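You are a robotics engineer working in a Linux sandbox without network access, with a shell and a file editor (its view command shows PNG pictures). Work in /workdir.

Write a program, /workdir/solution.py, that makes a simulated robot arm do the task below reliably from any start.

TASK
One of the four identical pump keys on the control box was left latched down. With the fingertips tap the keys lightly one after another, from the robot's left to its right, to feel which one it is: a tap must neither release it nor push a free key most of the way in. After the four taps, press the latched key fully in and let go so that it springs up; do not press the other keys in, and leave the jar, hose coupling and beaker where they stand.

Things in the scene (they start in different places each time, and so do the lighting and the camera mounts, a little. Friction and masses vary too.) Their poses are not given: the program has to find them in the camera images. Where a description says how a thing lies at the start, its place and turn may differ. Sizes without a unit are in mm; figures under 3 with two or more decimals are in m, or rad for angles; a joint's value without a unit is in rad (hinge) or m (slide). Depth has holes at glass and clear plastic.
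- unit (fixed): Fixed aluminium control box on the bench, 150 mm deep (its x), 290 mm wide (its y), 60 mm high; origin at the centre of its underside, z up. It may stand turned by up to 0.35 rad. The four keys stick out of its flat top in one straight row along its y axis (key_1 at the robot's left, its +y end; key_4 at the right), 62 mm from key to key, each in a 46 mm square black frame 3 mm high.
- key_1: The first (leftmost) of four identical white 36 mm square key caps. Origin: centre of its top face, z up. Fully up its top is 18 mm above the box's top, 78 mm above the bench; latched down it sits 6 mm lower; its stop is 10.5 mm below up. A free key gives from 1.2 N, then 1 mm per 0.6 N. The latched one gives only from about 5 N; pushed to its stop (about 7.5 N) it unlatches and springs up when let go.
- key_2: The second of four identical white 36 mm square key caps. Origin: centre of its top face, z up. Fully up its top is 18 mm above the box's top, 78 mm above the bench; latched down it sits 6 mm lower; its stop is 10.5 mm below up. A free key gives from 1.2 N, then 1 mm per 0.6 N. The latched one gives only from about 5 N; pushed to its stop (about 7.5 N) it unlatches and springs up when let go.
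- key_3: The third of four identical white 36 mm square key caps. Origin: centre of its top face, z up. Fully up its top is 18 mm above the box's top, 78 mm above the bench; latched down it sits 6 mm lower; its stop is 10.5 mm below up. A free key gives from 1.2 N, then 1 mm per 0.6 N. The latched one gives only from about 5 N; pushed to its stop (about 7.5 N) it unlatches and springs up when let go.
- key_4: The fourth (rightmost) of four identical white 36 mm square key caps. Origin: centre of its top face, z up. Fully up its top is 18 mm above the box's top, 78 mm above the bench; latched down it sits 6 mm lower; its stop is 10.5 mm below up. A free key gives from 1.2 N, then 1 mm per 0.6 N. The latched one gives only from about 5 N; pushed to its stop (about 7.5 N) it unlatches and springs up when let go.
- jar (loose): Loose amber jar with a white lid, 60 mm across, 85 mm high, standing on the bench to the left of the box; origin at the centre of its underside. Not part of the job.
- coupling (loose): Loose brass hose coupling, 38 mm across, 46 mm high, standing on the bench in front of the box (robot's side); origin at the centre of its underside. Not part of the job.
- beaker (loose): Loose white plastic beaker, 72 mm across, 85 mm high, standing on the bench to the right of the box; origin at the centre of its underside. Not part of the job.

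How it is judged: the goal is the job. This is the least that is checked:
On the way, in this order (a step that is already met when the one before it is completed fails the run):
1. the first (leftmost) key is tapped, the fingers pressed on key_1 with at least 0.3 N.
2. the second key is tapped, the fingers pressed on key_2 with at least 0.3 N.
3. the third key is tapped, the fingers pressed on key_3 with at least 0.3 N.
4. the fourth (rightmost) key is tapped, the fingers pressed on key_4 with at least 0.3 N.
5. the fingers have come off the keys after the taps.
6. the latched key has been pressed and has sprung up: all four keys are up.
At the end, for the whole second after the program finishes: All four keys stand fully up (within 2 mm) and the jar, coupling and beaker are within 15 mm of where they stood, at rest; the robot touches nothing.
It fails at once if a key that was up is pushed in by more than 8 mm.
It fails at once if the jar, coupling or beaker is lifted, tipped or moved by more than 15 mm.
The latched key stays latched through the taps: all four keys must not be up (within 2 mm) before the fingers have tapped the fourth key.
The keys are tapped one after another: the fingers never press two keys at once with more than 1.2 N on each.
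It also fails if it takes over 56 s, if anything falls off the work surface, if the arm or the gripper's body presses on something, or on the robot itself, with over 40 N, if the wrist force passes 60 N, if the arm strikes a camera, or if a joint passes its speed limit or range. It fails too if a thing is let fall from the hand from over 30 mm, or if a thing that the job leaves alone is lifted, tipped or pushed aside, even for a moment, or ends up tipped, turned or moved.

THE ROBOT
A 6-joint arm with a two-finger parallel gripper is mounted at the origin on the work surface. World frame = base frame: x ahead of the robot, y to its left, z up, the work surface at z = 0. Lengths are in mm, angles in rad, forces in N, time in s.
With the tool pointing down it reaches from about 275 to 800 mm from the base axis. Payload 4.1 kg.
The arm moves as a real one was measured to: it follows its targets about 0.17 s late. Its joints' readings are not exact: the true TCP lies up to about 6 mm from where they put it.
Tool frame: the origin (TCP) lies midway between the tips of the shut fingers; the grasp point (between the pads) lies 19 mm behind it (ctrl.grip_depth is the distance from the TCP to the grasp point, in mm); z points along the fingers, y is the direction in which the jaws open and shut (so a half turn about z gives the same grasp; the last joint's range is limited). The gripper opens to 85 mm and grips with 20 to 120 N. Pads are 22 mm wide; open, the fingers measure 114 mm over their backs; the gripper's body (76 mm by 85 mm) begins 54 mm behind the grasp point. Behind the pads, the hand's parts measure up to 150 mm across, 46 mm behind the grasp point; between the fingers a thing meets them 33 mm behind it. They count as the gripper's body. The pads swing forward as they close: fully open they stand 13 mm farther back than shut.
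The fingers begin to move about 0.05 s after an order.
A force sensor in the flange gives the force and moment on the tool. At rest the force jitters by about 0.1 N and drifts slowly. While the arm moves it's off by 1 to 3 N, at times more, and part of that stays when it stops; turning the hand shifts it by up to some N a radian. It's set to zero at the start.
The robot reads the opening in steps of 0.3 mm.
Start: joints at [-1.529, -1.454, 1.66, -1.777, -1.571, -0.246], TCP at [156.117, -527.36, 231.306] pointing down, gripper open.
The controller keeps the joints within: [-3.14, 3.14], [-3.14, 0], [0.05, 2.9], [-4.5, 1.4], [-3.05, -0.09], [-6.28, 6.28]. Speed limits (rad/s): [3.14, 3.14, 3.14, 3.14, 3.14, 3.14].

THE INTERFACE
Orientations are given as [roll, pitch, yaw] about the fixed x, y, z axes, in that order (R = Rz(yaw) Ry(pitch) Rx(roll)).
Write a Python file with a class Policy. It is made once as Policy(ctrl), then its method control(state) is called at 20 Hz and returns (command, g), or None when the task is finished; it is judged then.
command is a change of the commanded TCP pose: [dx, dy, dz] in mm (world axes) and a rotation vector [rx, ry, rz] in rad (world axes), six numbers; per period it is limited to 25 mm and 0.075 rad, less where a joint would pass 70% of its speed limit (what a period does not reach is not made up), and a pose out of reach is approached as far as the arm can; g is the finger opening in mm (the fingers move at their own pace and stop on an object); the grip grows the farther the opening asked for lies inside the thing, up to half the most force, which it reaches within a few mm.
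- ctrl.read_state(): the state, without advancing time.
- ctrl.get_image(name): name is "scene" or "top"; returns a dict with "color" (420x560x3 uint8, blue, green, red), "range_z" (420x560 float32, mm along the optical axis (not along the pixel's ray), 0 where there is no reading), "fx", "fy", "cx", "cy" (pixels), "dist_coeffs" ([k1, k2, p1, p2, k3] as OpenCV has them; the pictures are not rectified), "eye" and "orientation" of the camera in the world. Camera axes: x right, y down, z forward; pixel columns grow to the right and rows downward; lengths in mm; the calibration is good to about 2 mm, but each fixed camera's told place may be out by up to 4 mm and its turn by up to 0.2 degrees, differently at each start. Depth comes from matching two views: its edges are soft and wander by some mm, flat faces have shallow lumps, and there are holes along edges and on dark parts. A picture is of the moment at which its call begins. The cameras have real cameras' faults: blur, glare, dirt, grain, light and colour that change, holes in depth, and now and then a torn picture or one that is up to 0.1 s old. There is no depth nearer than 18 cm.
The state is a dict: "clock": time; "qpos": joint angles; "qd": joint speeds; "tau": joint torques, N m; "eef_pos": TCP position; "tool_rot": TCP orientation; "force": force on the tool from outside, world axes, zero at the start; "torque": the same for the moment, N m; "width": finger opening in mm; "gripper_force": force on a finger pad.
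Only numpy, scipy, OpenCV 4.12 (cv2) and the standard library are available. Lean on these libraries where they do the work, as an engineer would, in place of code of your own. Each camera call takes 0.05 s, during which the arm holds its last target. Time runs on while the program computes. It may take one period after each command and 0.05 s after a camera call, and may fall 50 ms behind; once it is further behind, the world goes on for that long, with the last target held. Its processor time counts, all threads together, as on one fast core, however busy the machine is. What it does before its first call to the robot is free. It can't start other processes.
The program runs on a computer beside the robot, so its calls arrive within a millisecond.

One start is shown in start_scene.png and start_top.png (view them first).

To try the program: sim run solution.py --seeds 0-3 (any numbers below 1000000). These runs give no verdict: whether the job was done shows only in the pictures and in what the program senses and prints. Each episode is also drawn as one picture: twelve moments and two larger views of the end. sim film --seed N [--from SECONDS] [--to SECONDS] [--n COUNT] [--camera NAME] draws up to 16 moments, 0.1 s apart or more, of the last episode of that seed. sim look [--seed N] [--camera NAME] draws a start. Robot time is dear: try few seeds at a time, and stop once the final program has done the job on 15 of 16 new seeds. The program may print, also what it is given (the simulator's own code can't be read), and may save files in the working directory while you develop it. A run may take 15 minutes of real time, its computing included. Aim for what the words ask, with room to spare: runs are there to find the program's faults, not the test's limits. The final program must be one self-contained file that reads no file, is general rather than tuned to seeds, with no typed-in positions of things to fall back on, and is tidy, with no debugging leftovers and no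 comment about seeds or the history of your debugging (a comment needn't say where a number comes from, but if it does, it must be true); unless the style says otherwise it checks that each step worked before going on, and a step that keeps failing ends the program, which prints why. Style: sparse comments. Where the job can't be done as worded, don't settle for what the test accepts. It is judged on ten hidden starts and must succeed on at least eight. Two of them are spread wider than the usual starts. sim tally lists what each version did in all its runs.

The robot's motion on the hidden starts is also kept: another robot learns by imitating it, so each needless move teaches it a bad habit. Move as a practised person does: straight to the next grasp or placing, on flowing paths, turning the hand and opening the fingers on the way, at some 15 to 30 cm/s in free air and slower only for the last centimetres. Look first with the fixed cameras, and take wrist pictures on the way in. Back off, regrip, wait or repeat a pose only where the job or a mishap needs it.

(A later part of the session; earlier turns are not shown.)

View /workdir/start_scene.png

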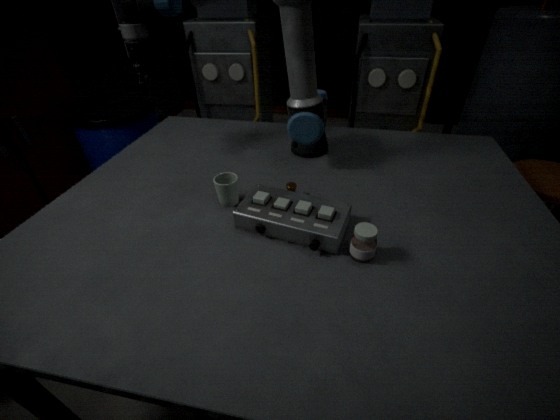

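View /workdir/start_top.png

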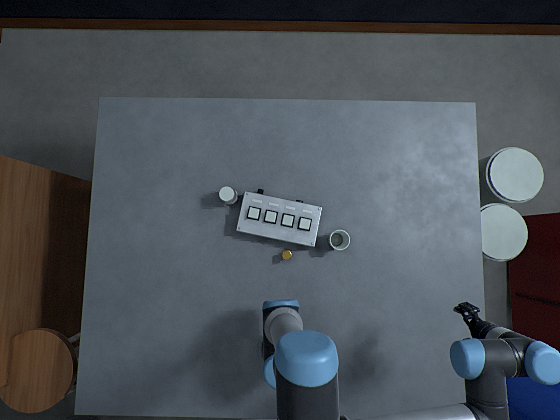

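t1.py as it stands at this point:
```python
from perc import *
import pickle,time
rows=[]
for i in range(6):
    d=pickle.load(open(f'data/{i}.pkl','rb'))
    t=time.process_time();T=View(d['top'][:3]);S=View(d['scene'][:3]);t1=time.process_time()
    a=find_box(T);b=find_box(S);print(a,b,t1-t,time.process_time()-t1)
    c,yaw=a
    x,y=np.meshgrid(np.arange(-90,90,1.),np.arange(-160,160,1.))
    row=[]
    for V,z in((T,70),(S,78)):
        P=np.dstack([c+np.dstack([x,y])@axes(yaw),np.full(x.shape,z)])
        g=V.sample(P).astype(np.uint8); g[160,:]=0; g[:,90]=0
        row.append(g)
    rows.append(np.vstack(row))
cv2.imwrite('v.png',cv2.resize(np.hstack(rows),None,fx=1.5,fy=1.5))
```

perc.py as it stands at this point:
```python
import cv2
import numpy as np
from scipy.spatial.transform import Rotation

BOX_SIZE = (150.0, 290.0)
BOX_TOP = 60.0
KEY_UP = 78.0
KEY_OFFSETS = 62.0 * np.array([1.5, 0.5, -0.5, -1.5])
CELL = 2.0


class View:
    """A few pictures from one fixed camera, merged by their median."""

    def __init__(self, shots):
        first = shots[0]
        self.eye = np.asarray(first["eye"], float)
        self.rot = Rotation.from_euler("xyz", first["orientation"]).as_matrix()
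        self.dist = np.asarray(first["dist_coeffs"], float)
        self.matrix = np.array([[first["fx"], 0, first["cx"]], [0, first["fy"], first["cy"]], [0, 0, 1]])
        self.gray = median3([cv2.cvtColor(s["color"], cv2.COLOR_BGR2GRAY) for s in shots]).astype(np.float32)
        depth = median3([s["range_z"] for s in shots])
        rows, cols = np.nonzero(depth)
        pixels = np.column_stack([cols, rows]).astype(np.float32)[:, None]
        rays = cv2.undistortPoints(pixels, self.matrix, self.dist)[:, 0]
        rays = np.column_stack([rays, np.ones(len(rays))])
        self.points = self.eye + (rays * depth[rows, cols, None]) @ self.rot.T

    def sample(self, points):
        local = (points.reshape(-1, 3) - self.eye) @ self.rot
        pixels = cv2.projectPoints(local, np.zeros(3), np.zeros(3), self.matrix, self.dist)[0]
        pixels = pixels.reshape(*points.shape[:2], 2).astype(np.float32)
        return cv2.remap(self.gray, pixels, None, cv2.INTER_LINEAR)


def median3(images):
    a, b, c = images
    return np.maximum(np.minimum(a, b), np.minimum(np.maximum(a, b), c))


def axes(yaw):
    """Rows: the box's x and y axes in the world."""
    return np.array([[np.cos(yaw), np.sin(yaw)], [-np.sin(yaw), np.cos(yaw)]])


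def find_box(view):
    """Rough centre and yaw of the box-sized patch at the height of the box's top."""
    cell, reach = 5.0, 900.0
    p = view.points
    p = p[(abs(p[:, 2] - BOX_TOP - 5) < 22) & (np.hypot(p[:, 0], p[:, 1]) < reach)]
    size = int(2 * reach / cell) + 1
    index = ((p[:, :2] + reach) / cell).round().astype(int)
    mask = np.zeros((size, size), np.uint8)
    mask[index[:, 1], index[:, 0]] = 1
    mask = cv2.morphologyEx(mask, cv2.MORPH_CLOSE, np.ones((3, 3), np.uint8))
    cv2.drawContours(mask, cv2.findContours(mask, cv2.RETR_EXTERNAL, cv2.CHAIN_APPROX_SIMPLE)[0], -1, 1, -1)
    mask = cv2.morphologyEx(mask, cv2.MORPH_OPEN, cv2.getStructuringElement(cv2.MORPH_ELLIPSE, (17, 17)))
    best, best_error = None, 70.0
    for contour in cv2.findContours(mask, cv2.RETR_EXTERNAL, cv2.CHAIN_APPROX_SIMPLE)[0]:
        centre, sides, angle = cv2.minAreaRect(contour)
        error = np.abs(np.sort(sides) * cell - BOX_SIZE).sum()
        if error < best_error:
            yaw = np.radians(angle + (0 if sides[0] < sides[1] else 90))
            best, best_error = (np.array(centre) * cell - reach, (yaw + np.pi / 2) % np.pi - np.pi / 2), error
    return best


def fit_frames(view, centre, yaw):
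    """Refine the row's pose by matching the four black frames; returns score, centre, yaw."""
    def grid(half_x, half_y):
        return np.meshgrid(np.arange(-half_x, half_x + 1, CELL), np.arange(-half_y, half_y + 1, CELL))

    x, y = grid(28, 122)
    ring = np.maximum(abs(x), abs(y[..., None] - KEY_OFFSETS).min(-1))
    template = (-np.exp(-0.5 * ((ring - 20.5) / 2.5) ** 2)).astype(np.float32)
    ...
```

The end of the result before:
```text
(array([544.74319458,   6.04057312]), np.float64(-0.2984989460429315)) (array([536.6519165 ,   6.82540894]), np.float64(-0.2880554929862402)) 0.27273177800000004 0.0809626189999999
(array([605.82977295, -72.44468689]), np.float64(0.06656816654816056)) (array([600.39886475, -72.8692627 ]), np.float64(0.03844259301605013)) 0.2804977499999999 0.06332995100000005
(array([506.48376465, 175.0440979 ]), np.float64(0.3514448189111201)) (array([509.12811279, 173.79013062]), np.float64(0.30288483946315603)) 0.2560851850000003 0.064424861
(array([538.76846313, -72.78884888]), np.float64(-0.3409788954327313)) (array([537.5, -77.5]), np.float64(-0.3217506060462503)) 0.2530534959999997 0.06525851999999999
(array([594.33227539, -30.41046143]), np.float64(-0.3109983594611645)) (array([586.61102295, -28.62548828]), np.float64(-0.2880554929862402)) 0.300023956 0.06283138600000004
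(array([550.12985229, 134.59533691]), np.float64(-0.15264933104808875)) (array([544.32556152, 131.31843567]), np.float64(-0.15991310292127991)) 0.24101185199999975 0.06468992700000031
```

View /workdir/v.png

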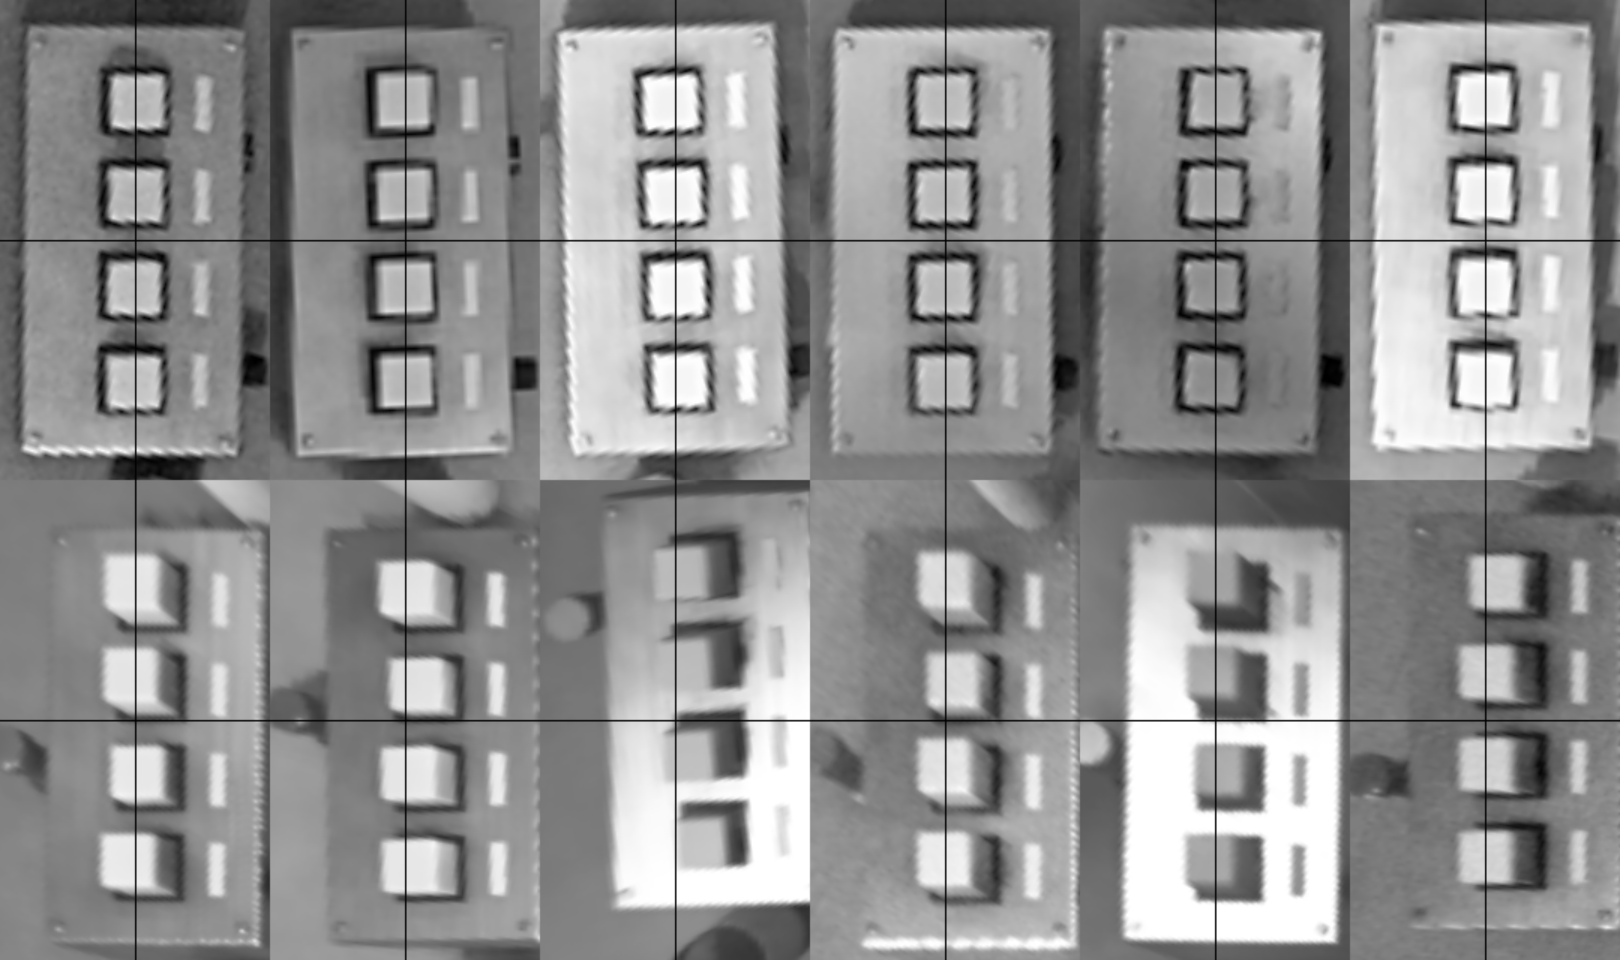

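```bash
cd /workdir; python3 - <<'E'
s=open('perc.py').read()
s=s[:s.index('def fit_frames')]
s=s.replace('def __init__(self, shots):','def __init__(self, shots, stride):')
s=s.replace('''        rows, cols = np.nonzero(depth)
''','''        rows, cols = stride * np.array(np.nonzero(depth[::stride, ::stride]))
''')
s=s.replace("cell, reach = 5.0, 900.0","cell, reach = 7.0, 1000.0").replace("(17, 17)","(13, 13)")
s+='''def fit_frames(view, centre, yaw):
    """Refine the row's pose by matching the four black frames; returns score, centre, yaw."""
    def grid(half_x, half_y):
        return np.dstack(np.meshgrid(np.arange(-half_x, half_x + 1, CELL), np.arange(-half_y, half_y + 1, CELL)))

    flat = centre + grid(56, 150) @ axes(yaw)
    picture = view.sample(np.dstack([flat, np.full(flat.shape[:2], BOX_TOP + 8)]))
    cells = grid(32, 124)
    fits = []
    for turn in np.linspace(-0.12, 0.12, 17):
        local = cells @ axes(turn).T
        ring = np.maximum(abs(local[..., 0]), abs(local[..., 1:] - KEY_OFFSETS).min(-1))
        template = -np.exp(-0.5 * ((ring - 20.5) / 2.5) ** 2).astype(np.float32)
        scores = cv2.matchTemplate(picture, template, cv2.TM_CCOEFF_NORMED)
        _, score, _, at = cv2.minMaxLoc(scores)
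        shift = CELL * (np.array(at) - (np.array(scores.shape[::-1]) - 1) / 2)
        fits.append((score, centre + shift @ axes(yaw), yaw + turn))
    return max(fits, key=lambda fit: fit[0])


def key_heights(view, centre, yaw):
    """Each cap's height over the box's top in the depth picture (nan if unseen), and the caps' offset in it."""
    p = view.points[abs(view.points[:, 2] - BOX_TOP - 8) < 22]
    local = (p[:, :2] - centre) @ axes(yaw).T
    lid = (abs(local[:, 0]) > 34) & (abs(local[:, 0]) < 62) & (abs(local[:, 1]) < 130)
    if lid.sum() < 100:
        return np.full(4, np.nan), np.zeros(2)
    basis = np.column_stack([local, np.ones(len(p))])
    rise = p[:, 2] - basis @ np.linalg.lstsq(basis[lid], p[lid, 2], rcond=None)[0]
    spots = [local - (0, offset) for offset in KEY_OFFSETS]
    caps = [spot[(abs(spot).max(1) < 30) & (rise > 9)] for spot in spots]
    middles = [np.percentile(cap, [5, 95], axis=0).mean(0) for cap in caps if len(cap) > 40]
    shift = np.median(middles, axis=0) if len(middles) > 2 else np.zeros(2)
    tops = [rise[abs(spot - shift).max(1) < 11] for spot in spots]
    return np.array([np.median(top) if len(top) > 12 else np.nan for top in tops]), shift @ axes(yaw)
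'''
open('perc.py','w').write(s)
E
cat > t1.py <<'E'
from perc import *
import pickle,time,glob
np.set_printoptions(precision=2,suppress=True)
for f in sorted(glob.glob('data/*.pkl')):
  d=pickle.load(open(f,'rb'))
  for k in(0,2):
    t=time.process_time();T=View(d['top'][k:k+3],2);S=View(d['scene'][k:k+3],1);t1=time.process_time()
    a=find_box(T);b=fit_frames(T,*a);h=key_heights(S,*b[1:])
    print(f,a[0],round(a[1],3),'|',round(b[0],2),b[1],round(b[2],3),h,round(t1-t,2),round(time.process_time()-t1,2))
E
OMP_NUM_THREADS=1 python3 t1.py
cat perc.py > exp.py; cat >> exp.py <<'E'
import pickle,os
class Policy:
    def __init__(s,c):
        s.c=c;s.g=s.run();s.log=[]
    def control(s,st):
        s.st=st
        if not s.log: s.p=st['eef_pos'].copy();s.R=Rotation.from_euler('xyz',st['tool_rot'])
        s.log.append([st['clock'],*s.p,*st['eef_pos'],*st['force'],*st['torque'],st['width'],*st['tau']])
        r=next(s.g,None)
        if r is None: np.save('log%d.npy'%len([f for f in os.listdir('.') if f.startswith('log')]),np.array(s.log))
        return r
    def go(s,p,R=None):
        R=s.R if R is None else R
        d=np.r_[p-s.p,(R*s.R.inv()).as_rotvec()];s.p=p.copy();s.R=R
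        return d,0
    def move(s,p,T,R=None):
        p0=s.p.copy();R0=s.R;rv=np.zeros(3) if R is None else (R*R0.inv()).as_rotvec();n=int(T*20)
        for i in range(1,n+1):
            u=i/n;u=u**3*(10-15*u+6*u*u)
            yield s.go(p0+(p-p0)*u,Rotation.from_rotvec(rv*u)*R0)
    def run(s):
        T=View([s.c.get_image('top') for _ in range(3)],2);S=View([s.c.get_image('scene') for _ in range(3)],1)
        sc,c,yaw=fit_frames(T,*find_box(T));h,sh=key_heights(S,c,yaw);print(h,sh)
        keys=c+sh/2+KEY_OFFSETS[:,None]*axes(yaw)[1]
        yield from s.move(np.r_[keys[0],130],3.5,Rotation.from_euler('xyz',[np.pi,0,yaw-np.pi/2]))
        for k,v in zip(range(4),(6,10,10,14)):
            yield from s.move(np.r_[keys[k],92],.7)
            yield from s.move(s.p,.5)
            f0=s.st['force'][2]
            while s.st['force'][2]-f0<1.8 and s.st['eef_pos'][2]>66+h[k]-18+4:
                yield s.go(s.p-[0,0,v/20])
            yield s.go(np.r_[s.p[:2],s.st['eef_pos'][2]])
            yield from s.move(s.p,.5)
            yield from s.move(np.r_[keys[k],92],.5)
        yield from s.move(s.p,.5)
E
sim run exp.py --seeds 0-1
cat > pl.py <<'E'
import sys,numpy as np,cv2
out=[]
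for f in sys.argv[1:]:
    L=np.load(f);im=np.full((600,1800,3),255,np.uint8);t=(L[:,0]/L[-1,0]*1790)
    for z in range(60,101,5): y=int(290-(z-60)*7);cv2.line(im,(0,y),(1800,y),(225,)*3);cv2.putText(im,str(z),(0,y),0,.4,(0,0,0))
    for z in range(-3,13): y=int(540-z*20);cv2.line(im,(0,y),(1800,y),(225,)*3);cv2.putText(im,str(z),(0,y),0,.4,(0,0,0))
    for s in range(int(L[-1,0])+1): x=int(s/L[-1,0]*1790);cv2.line(im,(x,0),(x,600),(225,)*3);cv2.putText(im,str(s),(x,595),0,.4,(0,0,0))
    for y,c in((290-(L[:,3]-60)*7,(0,160,0)),(290-(L[:,6]-60)*7,(255,0,0)),(540-L[:,7]*20,(200,200,100)),(540-L[:,8]*20,(200,150,200)),(540-L[:,9]*20,(0,0,255))):
        cv2.polylines(im,[np.c_[t,y].astype(np.int32)],False,c,1,cv2.LINE_AA)
    out.append(im)
cv2.imwrite('v.png',np.vstack(out))
E
python3 pl.py log0.npy log1.npy; ls pics
```

View /workdir/v.png

```text
data/0.pkl [543.15   6.95] -0.322 | 0.71 [545.05   6.32] -0.292 (array([17.37, 12.02, 17.44, 18.14]), array([-4.46,  0.84])) 0.06 0.04
data/0.pkl [544.65   6.77] -0.303 | 0.73 [544.65   6.77] -0.288 (array([16.9 , 11.96, 17.16, 17.63]), array([-4.31,  0.4 ])) 0.05 0.03
data/1.pkl [604.15 -75.87] 0.111 | 0.73 [603.71 -71.9 ] 0.066 (array([18.3 , 18.38, 11.95, 18.34]), array([0.29, 1.81])) 0.06 0.04
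data/1.pkl [603.46 -75.97] 0.067 | 0.72 [605.19 -71.84] 0.067 (array([18.12, 17.88, 11.26, 18.1 ]), array([-1.22,  1.94])) 0.05 0.03
data/2.pkl [508.45 177.29] 0.359 | 0.79 [507.28 174.72] 0.314 (array([10.26, 17.48, 17.17, 18.17]), array([ 5.7 , -3.81])) 0.05 0.04
data/2.pkl [507.73 176.36] 0.349 | 0.81 [505.85 175.67] 0.319 (array([11.15, 17.79, 17.63, 18.19]), array([ 8.03, -4.98])) 0.05 0.03
data/3.pkl [540.35 -71.45] -0.322 | 0.85 [537.82 -72.71] -0.337 (array([18.19, 18.38, 14.08, 18.54]), array([ 1.92, -0.77])) 0.05 0.04
data/3.pkl [540.7 -73.9] -0.322 | 0.84 [536.91 -72.63] -0.337 (array([18.  , 18.55, 14.14, 17.87]), array([ 3.17, -0.25])) 0.05 0.04
data/4.pkl [593.35 -29.89] -0.303 | 0.83 [593.35 -29.89] -0.303 (array([17.45, 12.  , 18.52, 17.08]), array([-2.22, -0.45])) 0.05 0.04
data/4.pkl [593.31 -29.96] -0.308 | 0.84 [593.31 -29.96] -0.293 (array([17.4 , 12.93, 18.63, 17.11]), array([-2.63, -0.1 ])) 0.05 0.04
data/5.pkl [548.63 130.76] -0.136 | 0.8 [548.9  132.74] -0.151 (array([17.45, 17.65, 17.66, 11.68]), array([ 2.53, -0.4 ])) 0.05 0.04
data/5.pkl [549.74 131.  ] -0.117 | 0.78 [549.97 132.99] -0.162 (array([17.4 , 17.76, 18.06, 11.92]), array([ 0.97, -0.4 ])) 0.05 0.04
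seed 0: ran (20.55 s)
  peaks (forces smoothed over 0.04 s; joint_speed as a share of its limit): {'wrist_N': 5.36, 'joint_speed': 0.37}
  printed:
    [17.61872089 18.30837859 13.3134895  18.58140594] [ 2.19424184 -0.26497672]
seed 1: ran (20.95 s)
  peaks (forces smoothed over 0.04 s; joint_speed as a share of its limit): {'wrist_N': 5.1, 'joint_speed': 0.42}
  printed:
    [10.25901561 17.77319215 18.34947051 17.81699677] [ 6.09747331 -3.28561744]
seed 0 drawn, picture: /workdir/pics/film_8_0.png
seed 1 drawn, picture: /workdir/pics/film_8_1.png
2 run
film_8_0.png
film_8_1.png
```

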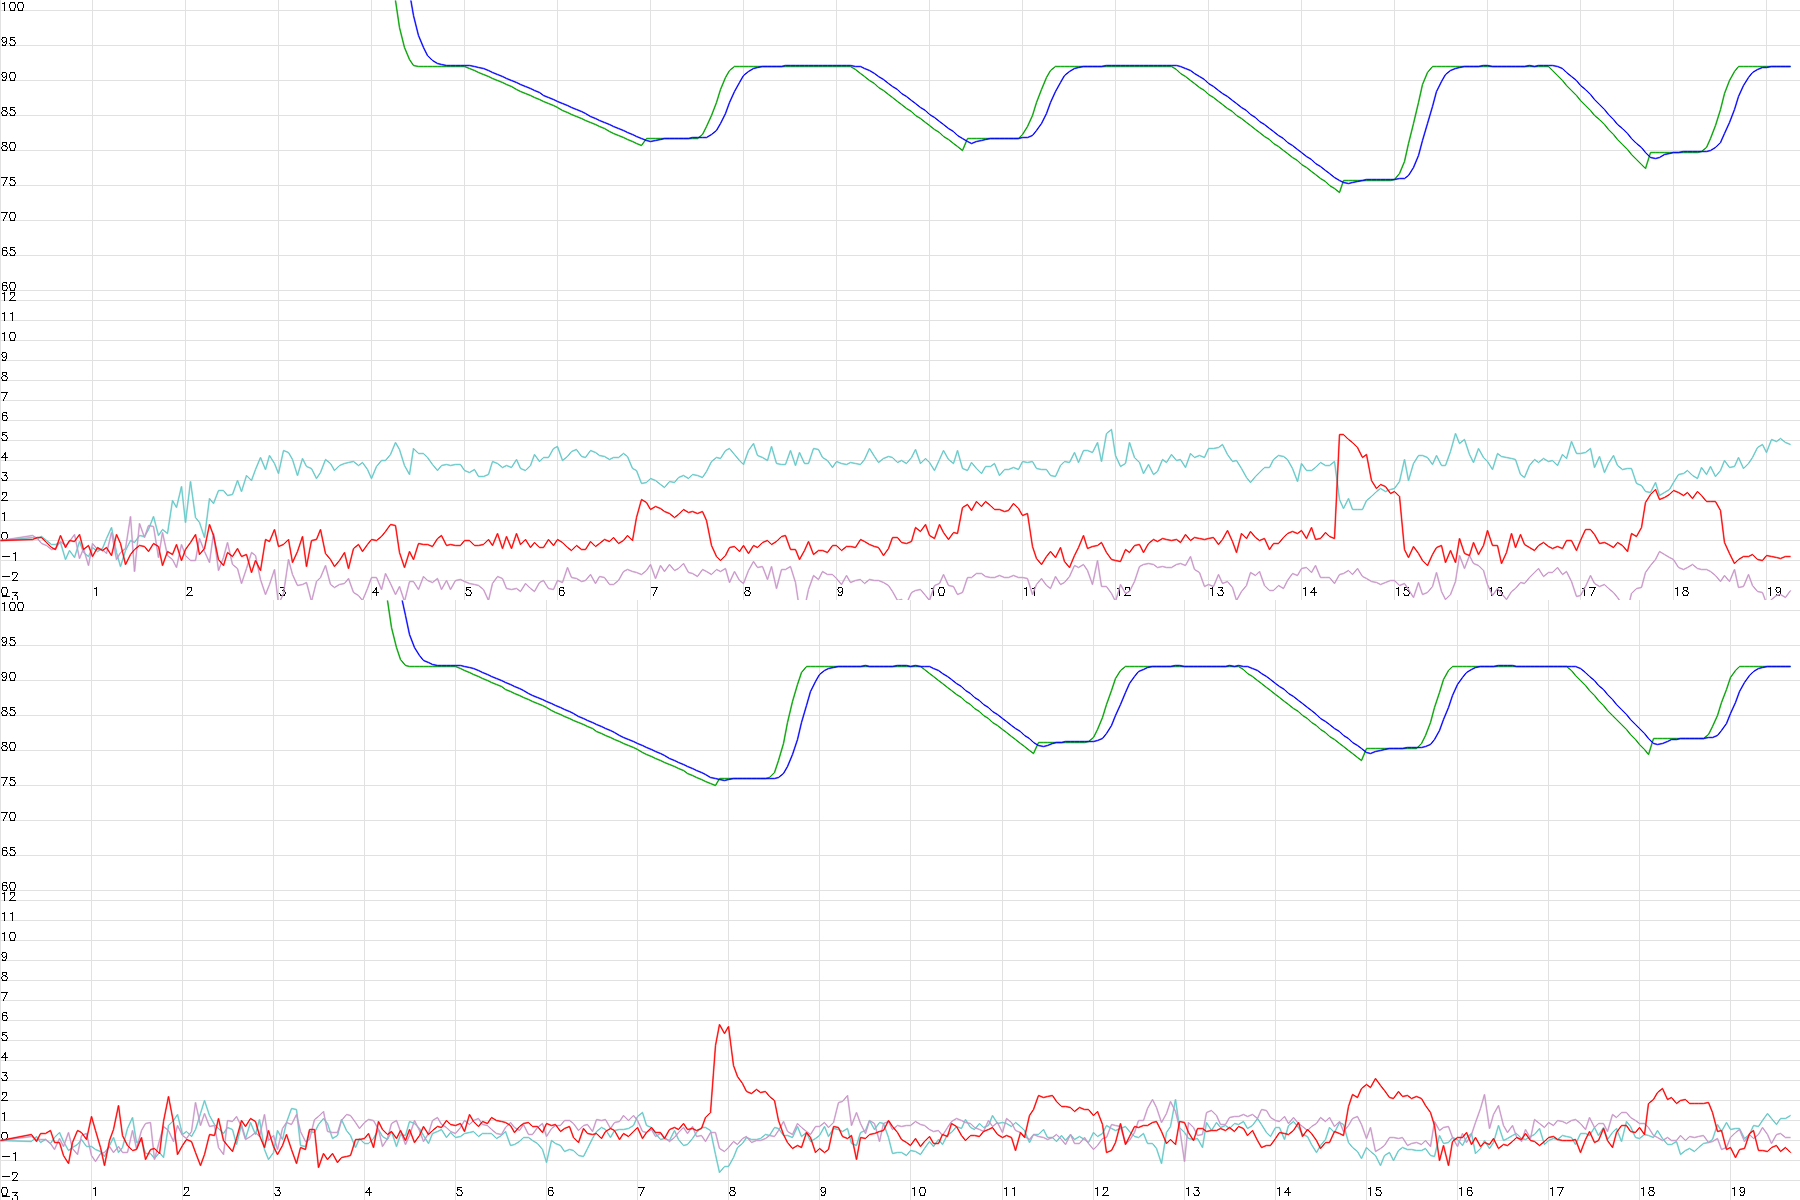

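View /workdir/pics/film_8_0.png

```bash
cd /workdir; python3 -c "
import numpy as np
np.set_printoptions(precision=2,suppress=True,linewidth=150)
L=np.load('log0.npy');print(L[:30,[0,13]].T)
for a,b in((9.9,10.7),(14.2,14.8),(17.3,18)): print(L[(L[:,0]>a)&(L[:,0]<b)][:,[0,3,6,7,8,9,10,11]])
"; sim film --seed 0 --from 7 --to 18 --n 4 --camera scene
```

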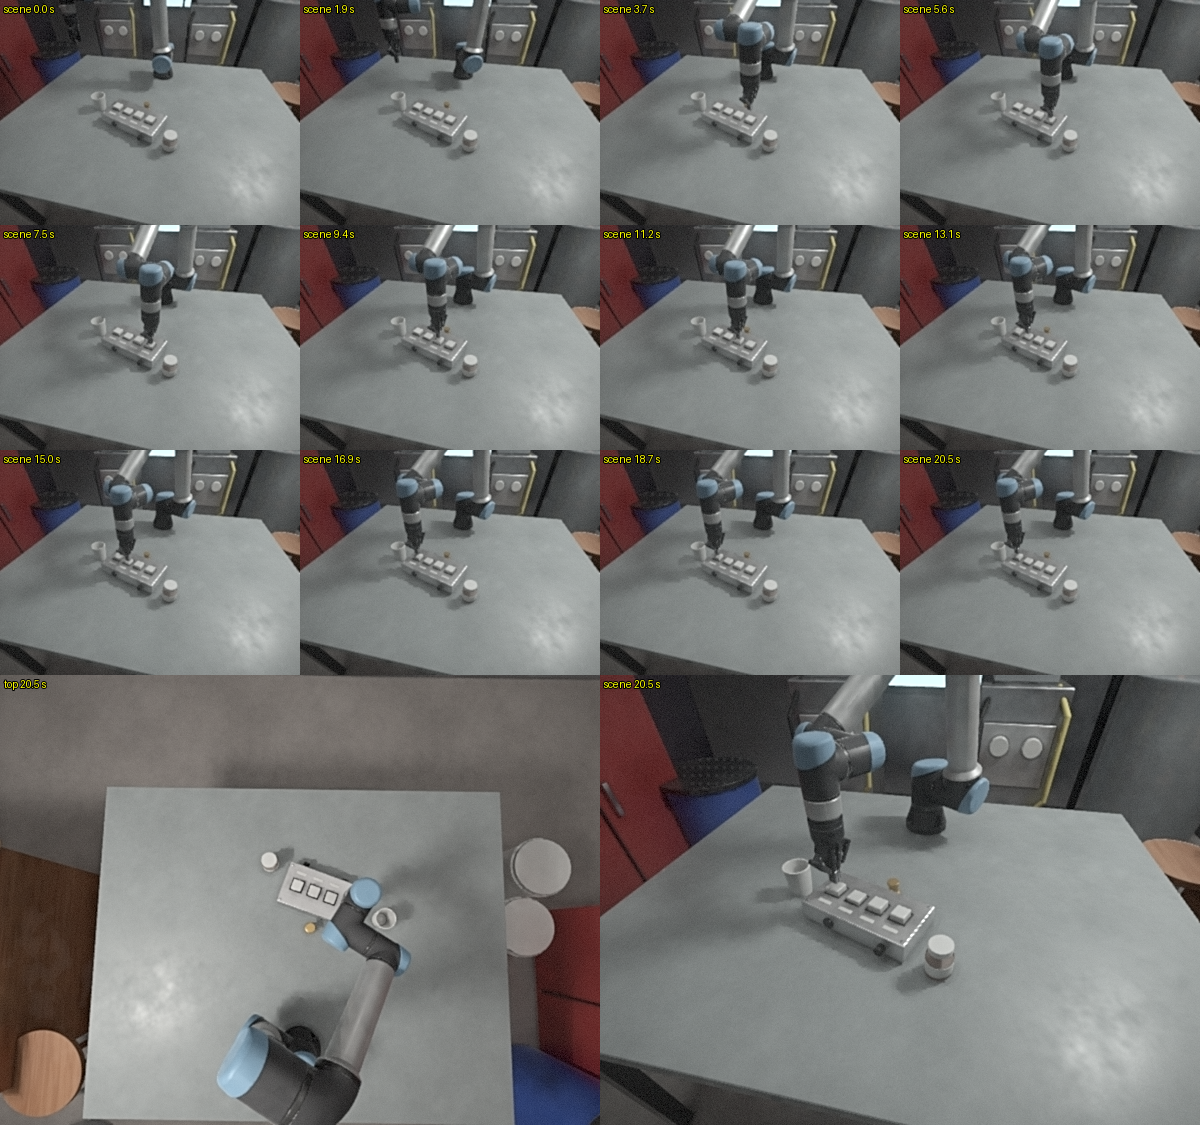

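```text
[[ 0.    0.35  0.4   0.45  0.5   0.55  0.6   0.65  0.7   0.75  0.8   0.85  0.9   0.95  1.    1.05  1.1   1.15  1.2   1.25  1.3   1.35  1.4   1.45
   1.5   1.55  1.6   1.65  1.7   1.75]
 [85.49 85.49 79.87 73.32 66.14 58.97 51.48 43.99 36.19 28.08 20.28 12.17  4.68  0.31  0.    0.    0.    0.    0.    0.    0.    0.    0.    0.
   0.    0.    0.    0.    0.    0.  ]]
[[ 9.95 84.   85.58  4.07 -2.76  0.76 -0.1  -0.15]
 [10.   83.5  85.08  3.85 -3.02  0.25 -0.11 -0.15]
 [10.05 83.   84.58  3.49 -2.28  0.08 -0.07 -0.14]
 [10.1  82.5  84.07  4.02 -2.18  0.76 -0.06 -0.15]
 [10.15 82.   83.58  4.48 -1.74  0.35 -0.07 -0.16]
 [10.2  81.5  83.08  4.05 -2.25  0.   -0.06 -0.15]
 [10.25 81.   82.58  3.85 -2.32  0.36 -0.08 -0.16]
 [10.3  80.5  82.08  4.48 -2.7   0.34 -0.08 -0.19]
 [10.35 80.   81.62  3.58 -2.61  1.61 -0.05  0.  ]
 [10.4  81.62 81.16  3.5  -1.87  1.78 -0.04 -0.01]
 [10.45 81.62 80.99  3.89 -1.89  1.5  -0.04 -0.11]
 [10.5  81.62 81.18  3.57 -1.7   1.95 -0.02  0.02]
 [10.55 81.62 81.38  3.34 -1.67  1.65 -0.    0.08]
 [10.6  81.62 81.52  3.7  -1.81  1.9  -0.01  0.04]
 [10.65 81.62 81.61  3.67 -1.9   1.72 -0.03  0.01]]
[[14.25 75.5  77.08  3.72 -1.88  0.4  -0.06 -0.15]
 [14.3  75.   76.58  3.72 -1.87  0.17 -0.07 -0.13]
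 [14.35 74.5  76.08  3.92 -2.16  0.07 -0.06 -0.16]
 [14.4  74.   75.68  2.01 -1.72  5.28  0.15  0.46]
 [14.45 75.68 75.3   1.58 -1.67  5.27  0.15  0.44]
 [14.5  75.68 75.17  2.07 -1.52  5.    0.12  0.36]
 [14.55 75.68 75.37  1.5  -1.73  4.87  0.14  0.45]
 [14.6  75.68 75.57  1.53 -1.44  4.64  0.15  0.5 ]
 [14.65 75.68 75.71  1.53 -1.82  4.14  0.15  0.5 ]
 [14.7  75.68 75.81  1.97 -1.91  4.28  0.13  0.42]
 [14.75 75.68 75.83  2.19 -2.07  2.95  0.07  0.27]]
[[17.35 82.2  84.4   4.22 -2.62 -0.36 -0.11 -0.14]
 [17.4  81.5  83.71  3.71 -2.88 -0.13 -0.08 -0.14]
 [17.45 80.8  83.    3.51 -3.21 -0.26 -0.1  -0.14]
 [17.5  80.1  82.31  3.56 -3.46 -0.56 -0.11 -0.13]
 [17.55 79.4  81.62  3.57 -2.65  0.3  -0.05 -0.06]
 [17.6  78.7  80.97  2.81 -2.4   0.16  0.    0.04]
 [17.65 78.   80.3   2.74 -2.39  0.63  0.01  0.08]
 [17.7  77.3  79.62  2.42 -1.62  1.85  0.07  0.12]
 [17.75 79.62 78.96  2.36 -1.26  2.26  0.07  0.11]
 [17.8  79.62 78.74  2.88 -0.99  2.54  0.03 -0.02]
 [17.85 79.62 79.    2.25 -0.6   2.01  0.13  0.18]
 [17.9  79.62 79.29  2.37 -0.74  2.11  0.12  0.19]
 [17.95 79.62 79.49  2.53 -0.88  2.26  0.11  0.19]]
picture: /workdir/pics/part_0_0.png
```

```bash
cd /workdir; python3 - <<'E'
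p=open('perc.py').read()
body=p[p.index('class View'):]
head='''"""Tap four pump keys from left to right, feel which one is latched, and release it."""
from collections import namedtuple

import cv2
import numpy as np
from scipy.interpolate import BPoly
from scipy.spatial.transform import Rotation

# Millimetres, newtons, seconds.
BOX_SIZE = (150.0, 290.0)
BOX_TOP = 60.0
KEY_UP = 78.0
KEY_OFFSETS = 62.0 * np.array([1.5, 0.5, -0.5, -1.5])
LATCH_DROP = 6.0
LATCH_TRAVEL = 4.5
ARM_ERROR = 7.0
CELL = 2.0

PERIOD = 0.05
SHUT = 0.0
CRUISE_SPEED = 280.0
ACCELERATION = 600.0
TAP_SPEED = 11.0
STOP_SPEED = 6.0
HOVER = 6.0

TOUCH_FORCE = 1.5
HELD_FORCE = 1.0
FIRM_FORCE = 3.8
STOP_FORCE = 10.0
CRASH_FORCE = 30.0

Tap = namedtuple("Tap", "height force")


class Failure(Exception):
    pass


'''
tail='''

def pick_latched(taps, seen):
    """The key that felt lowest, if its firmness or the camera agrees and the other three felt level."""
    heights = np.array([tap.height for tap in taps])
    key = int(heights.argmin())
    others = np.delete(heights, key)
    if np.ptp(others) > 3.5 or np.median(others) - heights[key] < LATCH_DROP / 2:
        return None
    firmest = key == np.argmax([tap.force for tap in taps])
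    return key if firmest or seen_low(seen)[key] else None


def seen_low(seen):
    return seen < KEY_UP - BOX_TOP - LATCH_DROP / 2


class Policy:
    def __init__(self, ctrl):
        self.ctrl = ctrl
        self.state = ctrl.read_state()
        self.target = np.array(self.state["eef_pos"], float)
        self.attitude = Rotation.from_euler("xyz", self.state["tool_rot"])
        self.forces = []
        self.level = KEY_UP + ARM_ERROR  # height of a free key's top in the arm's own readings
        self.steps = self.job()

    def control(self, state):
        self.state = state
        self.forces.append(state["force"][2])
        return next(self.steps, None)

    def job(self):
        try:
            self.locate()
            key, tap = yield from self.feel_keys()
            yield from self.release(key, tap)
            print(f"Key {key + 1} was latched and has sprung up.")
        except Failure as failure:
            print(f"Stopped: {failure}.")
            if self.target[2] < KEY_UP + 40:
                yield from self.withdraw()

    def view(self, camera, stride):
        return View([self.ctrl.get_image(camera) for _ in range(3)], stride)

    def locate(self):
        for _ in range(4):
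            top, scene = self.view("top", 2), self.view("scene", 1)
            for view in (top, scene):
                box = find_box(view)
                if box is None:
                    continue
                score, self.centre, self.yaw = fit_frames(top, *box)
                if score > 0.45:
                    self.seen, shift = key_heights(scene, self.centre, self.yaw)
                    # Midway between the two cameras' answers evens out their mounting errors.
                    self.keys = self.centre + shift / 2 + np.outer(KEY_OFFSETS, axes(self.yaw)[1])
                    return
        raise Failure("the row of keys was not found in the pictures")

    def feel_keys(self):
        yield from self.approach()
        for attempt in range(2):
            taps, levels = [], []
            for key in range(4):
                if key or attempt:
                    yield from self.hop(key, self.level + HOVER)
                tap = yield from self.tap(key)
                taps.append(tap)
                low = tap.force > FIRM_FORCE or seen_low(self.seen)[key]
                levels.append(tap.height + LATCH_DROP * low)
                self.level = np.median(levels)
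            latched = pick_latched(taps, self.seen)
            if latched is not None:
                return latched, taps[latched]
        raise Failure("two rounds of taps did not single out one latched key")

    def release(self, key, tap):
        for _ in range(3):
            yield from self.hop(key, tap.height + 4)
            yield from self.press(tap.height)
            yield from self.withdraw()
            seen, _ = key_heights(self.view("scene", 1), self.centre, self.yaw)
            if seen[key] - self.seen[key] > LATCH_DROP / 2 and not seen_low(seen)[key]:
                return
            # A free key must never be pressed home, so feel it before trying again.
            yield from self.hop(key, self.level + HOVER)
            tap = yield from self.tap(key)
            if tap.height > self.level - LATCH_DROP / 2 or tap.force < FIRM_FORCE:
                yield from self.withdraw()
                return
        raise Failure(f"key {key + 1} stayed latched after three presses")

    def tap(self, key):
        """Sink until the key is felt and rest on it for an instant."""
        first = len(self.forces)
        while self.height() > KEY_UP - LATCH_DROP - ARM_ERROR - 2:
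            yield self.sink(TAP_SPEED)
            zero = self.force_zero()
            settled = len(self.forces) - first > 5
            if np.mean(self.forces[-2:]) - zero < (TOUCH_FORCE if settled else 2 * TOUCH_FORCE):
                continue
            height = self.height()
            for _ in range(3):
                yield self.command(np.append(self.target[:2], height))
            force = np.mean(self.forces[-3:]) - zero
            if force > HELD_FORCE:
                if np.linalg.norm(self.state["eef_pos"][:2] - self.keys[key]) > 6:
                    raise Failure(f"the arm could not reach key {key + 1}")
                return Tap(height, force)
        raise Failure(f"nothing was felt where key {key + 1} should be")

    def press(self, top):
        """Push the latched key in until its stop is felt."""
        zero = self.force_zero()
        stop = top - LATCH_TRAVEL
        while self.forces[-1] - zero < STOP_FORCE and self.target[2] > stop - 3:
            yield self.sink(2 * TAP_SPEED if self.target[2] > stop + 2 else STOP_SPEED)

    def approach(self):
        goal = np.append(self.keys[0], self.level + HOVER)
        # The jaws lie across the row, which keeps the hand slim beside the jar and the beaker.
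        attitude = Rotation.from_euler("xyz", [np.pi, 0, self.yaw - np.pi / 2])
        yield from self.glide([goal + (0, 0, 100), goal + (0, 0, 30), goal], TAP_SPEED, attitude)
        if self.state["width"] > 3:
            raise Failure("the fingers did not shut")

    def hop(self, key, height):
        crest = self.level + 20
        leave = np.append(self.target[:2], min(crest, self.target[2] + 30))
        yield from self.glide([leave, np.append(self.keys[key], crest), np.append(self.keys[key], height)], TAP_SPEED)

    def withdraw(self):
        yield from self.glide([np.append(self.target[:2], KEY_UP + 55)], 0.0, guarded=False)
        for _ in range(2):
            yield self.command(self.target)

    def glide(self, points, end_speed, attitude=None, guarded=True):
        """Follow the Bezier curve from the present target through the given control points."""
        path = BPoly(np.array([self.target, *points])[:, None], [0, 1])(np.linspace(0, 1, 200))
        along = np.append(0, np.linalg.norm(np.diff(path, axis=0), axis=1).cumsum())
        speed = np.sqrt(np.minimum(2 * ACCELERATION * along, end_speed ** 2 + 2 * ACCELERATION * (along[-1] - along)))
        speed = np.clip(speed, 1.0, CRUISE_SPEED)
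        times = np.append(0, (2 * np.diff(along) / (speed[1:] + speed[:-1])).cumsum())
        start = self.attitude
        turn = np.zeros(3) if attitude is None else (attitude * start.inv()).as_rotvec()
        for share in np.linspace(0, 1, int(np.ceil(times[-1] / PERIOD)) + 1)[1:]:
            if guarded and np.linalg.norm(self.state["force"]) > CRASH_FORCE:
                raise Failure("the hand ran into something")
            point = np.array([np.interp(share * times[-1], times, column) for column in path.T])
            turned = (1 - np.cos(np.pi * min(1.0, share / 0.8))) / 2
            yield self.command(point, Rotation.from_rotvec(turn * turned) * start)

    def sink(self, speed):
        return self.command(self.target - (0, 0, speed * PERIOD))

    def command(self, point, attitude=None):
        attitude = self.attitude if attitude is None else attitude
        change = np.append(point - self.target, (attitude * self.attitude.inv()).as_rotvec())
        self.target, self.attitude = point, attitude
        return change, SHUT

    def height(self):
        return self.state["eef_pos"][2]

    def force_zero(self):
        """The sensor's offset shifts with every move, so take it from the moments just before."""
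        return np.median(self.forces[-16:-3])
'''
open('solution.py','w').write(head+body+tail)
E
cat > mkdbg.sh <<'E'
cp solution.py dbg.py; cat >> dbg.py <<'F'

_P=Policy
np.set_printoptions(precision=1,suppress=True)
_kh=key_heights
def key_heights(*a):
    r=_kh(*a);print('seen',r);return r
_ff=fit_frames
def fit_frames(*a):
    r=_ff(*a);print('fit %.2f'%r[0],r[1],'%.2f'%r[2]);return r
class Policy(_P):
    log=None
    def control(s,st):
        if s.log is None: s.log=[]
        s.log.append([st['clock'],*s.target,*st['eef_pos'],*st['force'],*st['torque']])
        r=super().control(st)
        if r is None:
            n='logs/%d_%d.npy'%tuple(s.centre);print(n);np.save(n,np.array(s.log))
        return r
    def tap(s,k):
        t=yield from super().tap(k);print(' tap %d t=%.1f z=%.1f F=%.1f'%(k+1,s.state['clock'],*t));return t
    def press(s,top):
        yield from super().press(top);print(' press depth %.1f F=%.1f'%(top-s.height(),s.forces[-1]))
F
E
mkdir -p logs; sh mkdbg.sh; sim run dbg.py --seeds 0-2; python3 pl.py logs/*.npy
```

View /workdir/v.png

View /workdir/pics/part_0_0.png

```text
seed 0: ran (13.5 s)
  peaks (forces smoothed over 0.04 s; joint_speed as a share of its limit): {'wrist_N': 17.15, 'joint_speed': 0.32}
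  printed:
    fit 0.85 [537.8 -72.7] -0.34
    seen (array([17.6, 18.3, 13.3, 18.6]), array([ 2.2, -0.3]))
     tap 1 t=4.7 z=80.2 F=2.5
     tap 2 t=6.2 z=80.9 F=2.0
     tap 3 t=8.2 z=75.7 F=5.3
     tap 4 t=9.8 z=80.5 F=2.4
     press depth 4.6 F=10.9
    seen (array([17.9, 17.8, 19.3, 17.7]), array([ 2.2, -0.2]))
    Key 3 was latched and has sprung up.
    logs/537_-72.npy
seed 1: ran (14.7 s)
  peaks (forces smoothed over 0.04 s; joint_speed as a share of its limit): {'wrist_N': 17.01, 'joint_speed': 0.26}
  printed:
    fit 0.79 [507.3 174.7] 0.31
    seen (array([10.3, 17.8, 18.3, 17.8]), array([ 6.1, -3.3]))
     tap 1 t=5.7 z=75.8 F=4.8
     tap 2 t=7.3 z=80.8 F=2.1
     tap 3 t=8.9 z=80.8 F=2.0
     tap 4 t=10.5 z=80.4 F=2.4
     press depth 4.5 F=12.5
    seen (array([17.1, 17.5, 17.9, 17.6]), array([ 6.8, -3.5]))
    Key 1 was latched and has sprung up.
    logs/507_174.npy
seed 2: ran (13.95 s)
  peaks (forces smoothed over 0.04 s; joint_speed as a share of its limit): {'wrist_N': 16.57, 'joint_speed': 0.31}
  printed:
    fit 0.71 [545.    6.3] -0.29
    seen (array([17.8, 11.9, 17.5, 17.8]), array([-4.5,  0.7]))
     tap 1 t=4.8 z=81.3 F=2.0
     tap 2 t=6.8 z=75.8 F=4.5
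     tap 3 t=8.3 z=81.6 F=2.3
     tap 4 t=9.9 z=81.1 F=1.4
     press depth 4.6 F=11.1
    seen (array([16.6, 17.9, 16.8, 17.4]), array([-5. ,  1.1]))
    Key 2 was latched and has sprung up.
    logs/545_6.npy
seed 0 drawn, picture: /workdir/pics/film_11_0.png
seed 1 drawn, picture: /workdir/pics/film_11_1.png
seed 2 drawn, picture: /workdir/pics/film_11_2.png
3 run
```

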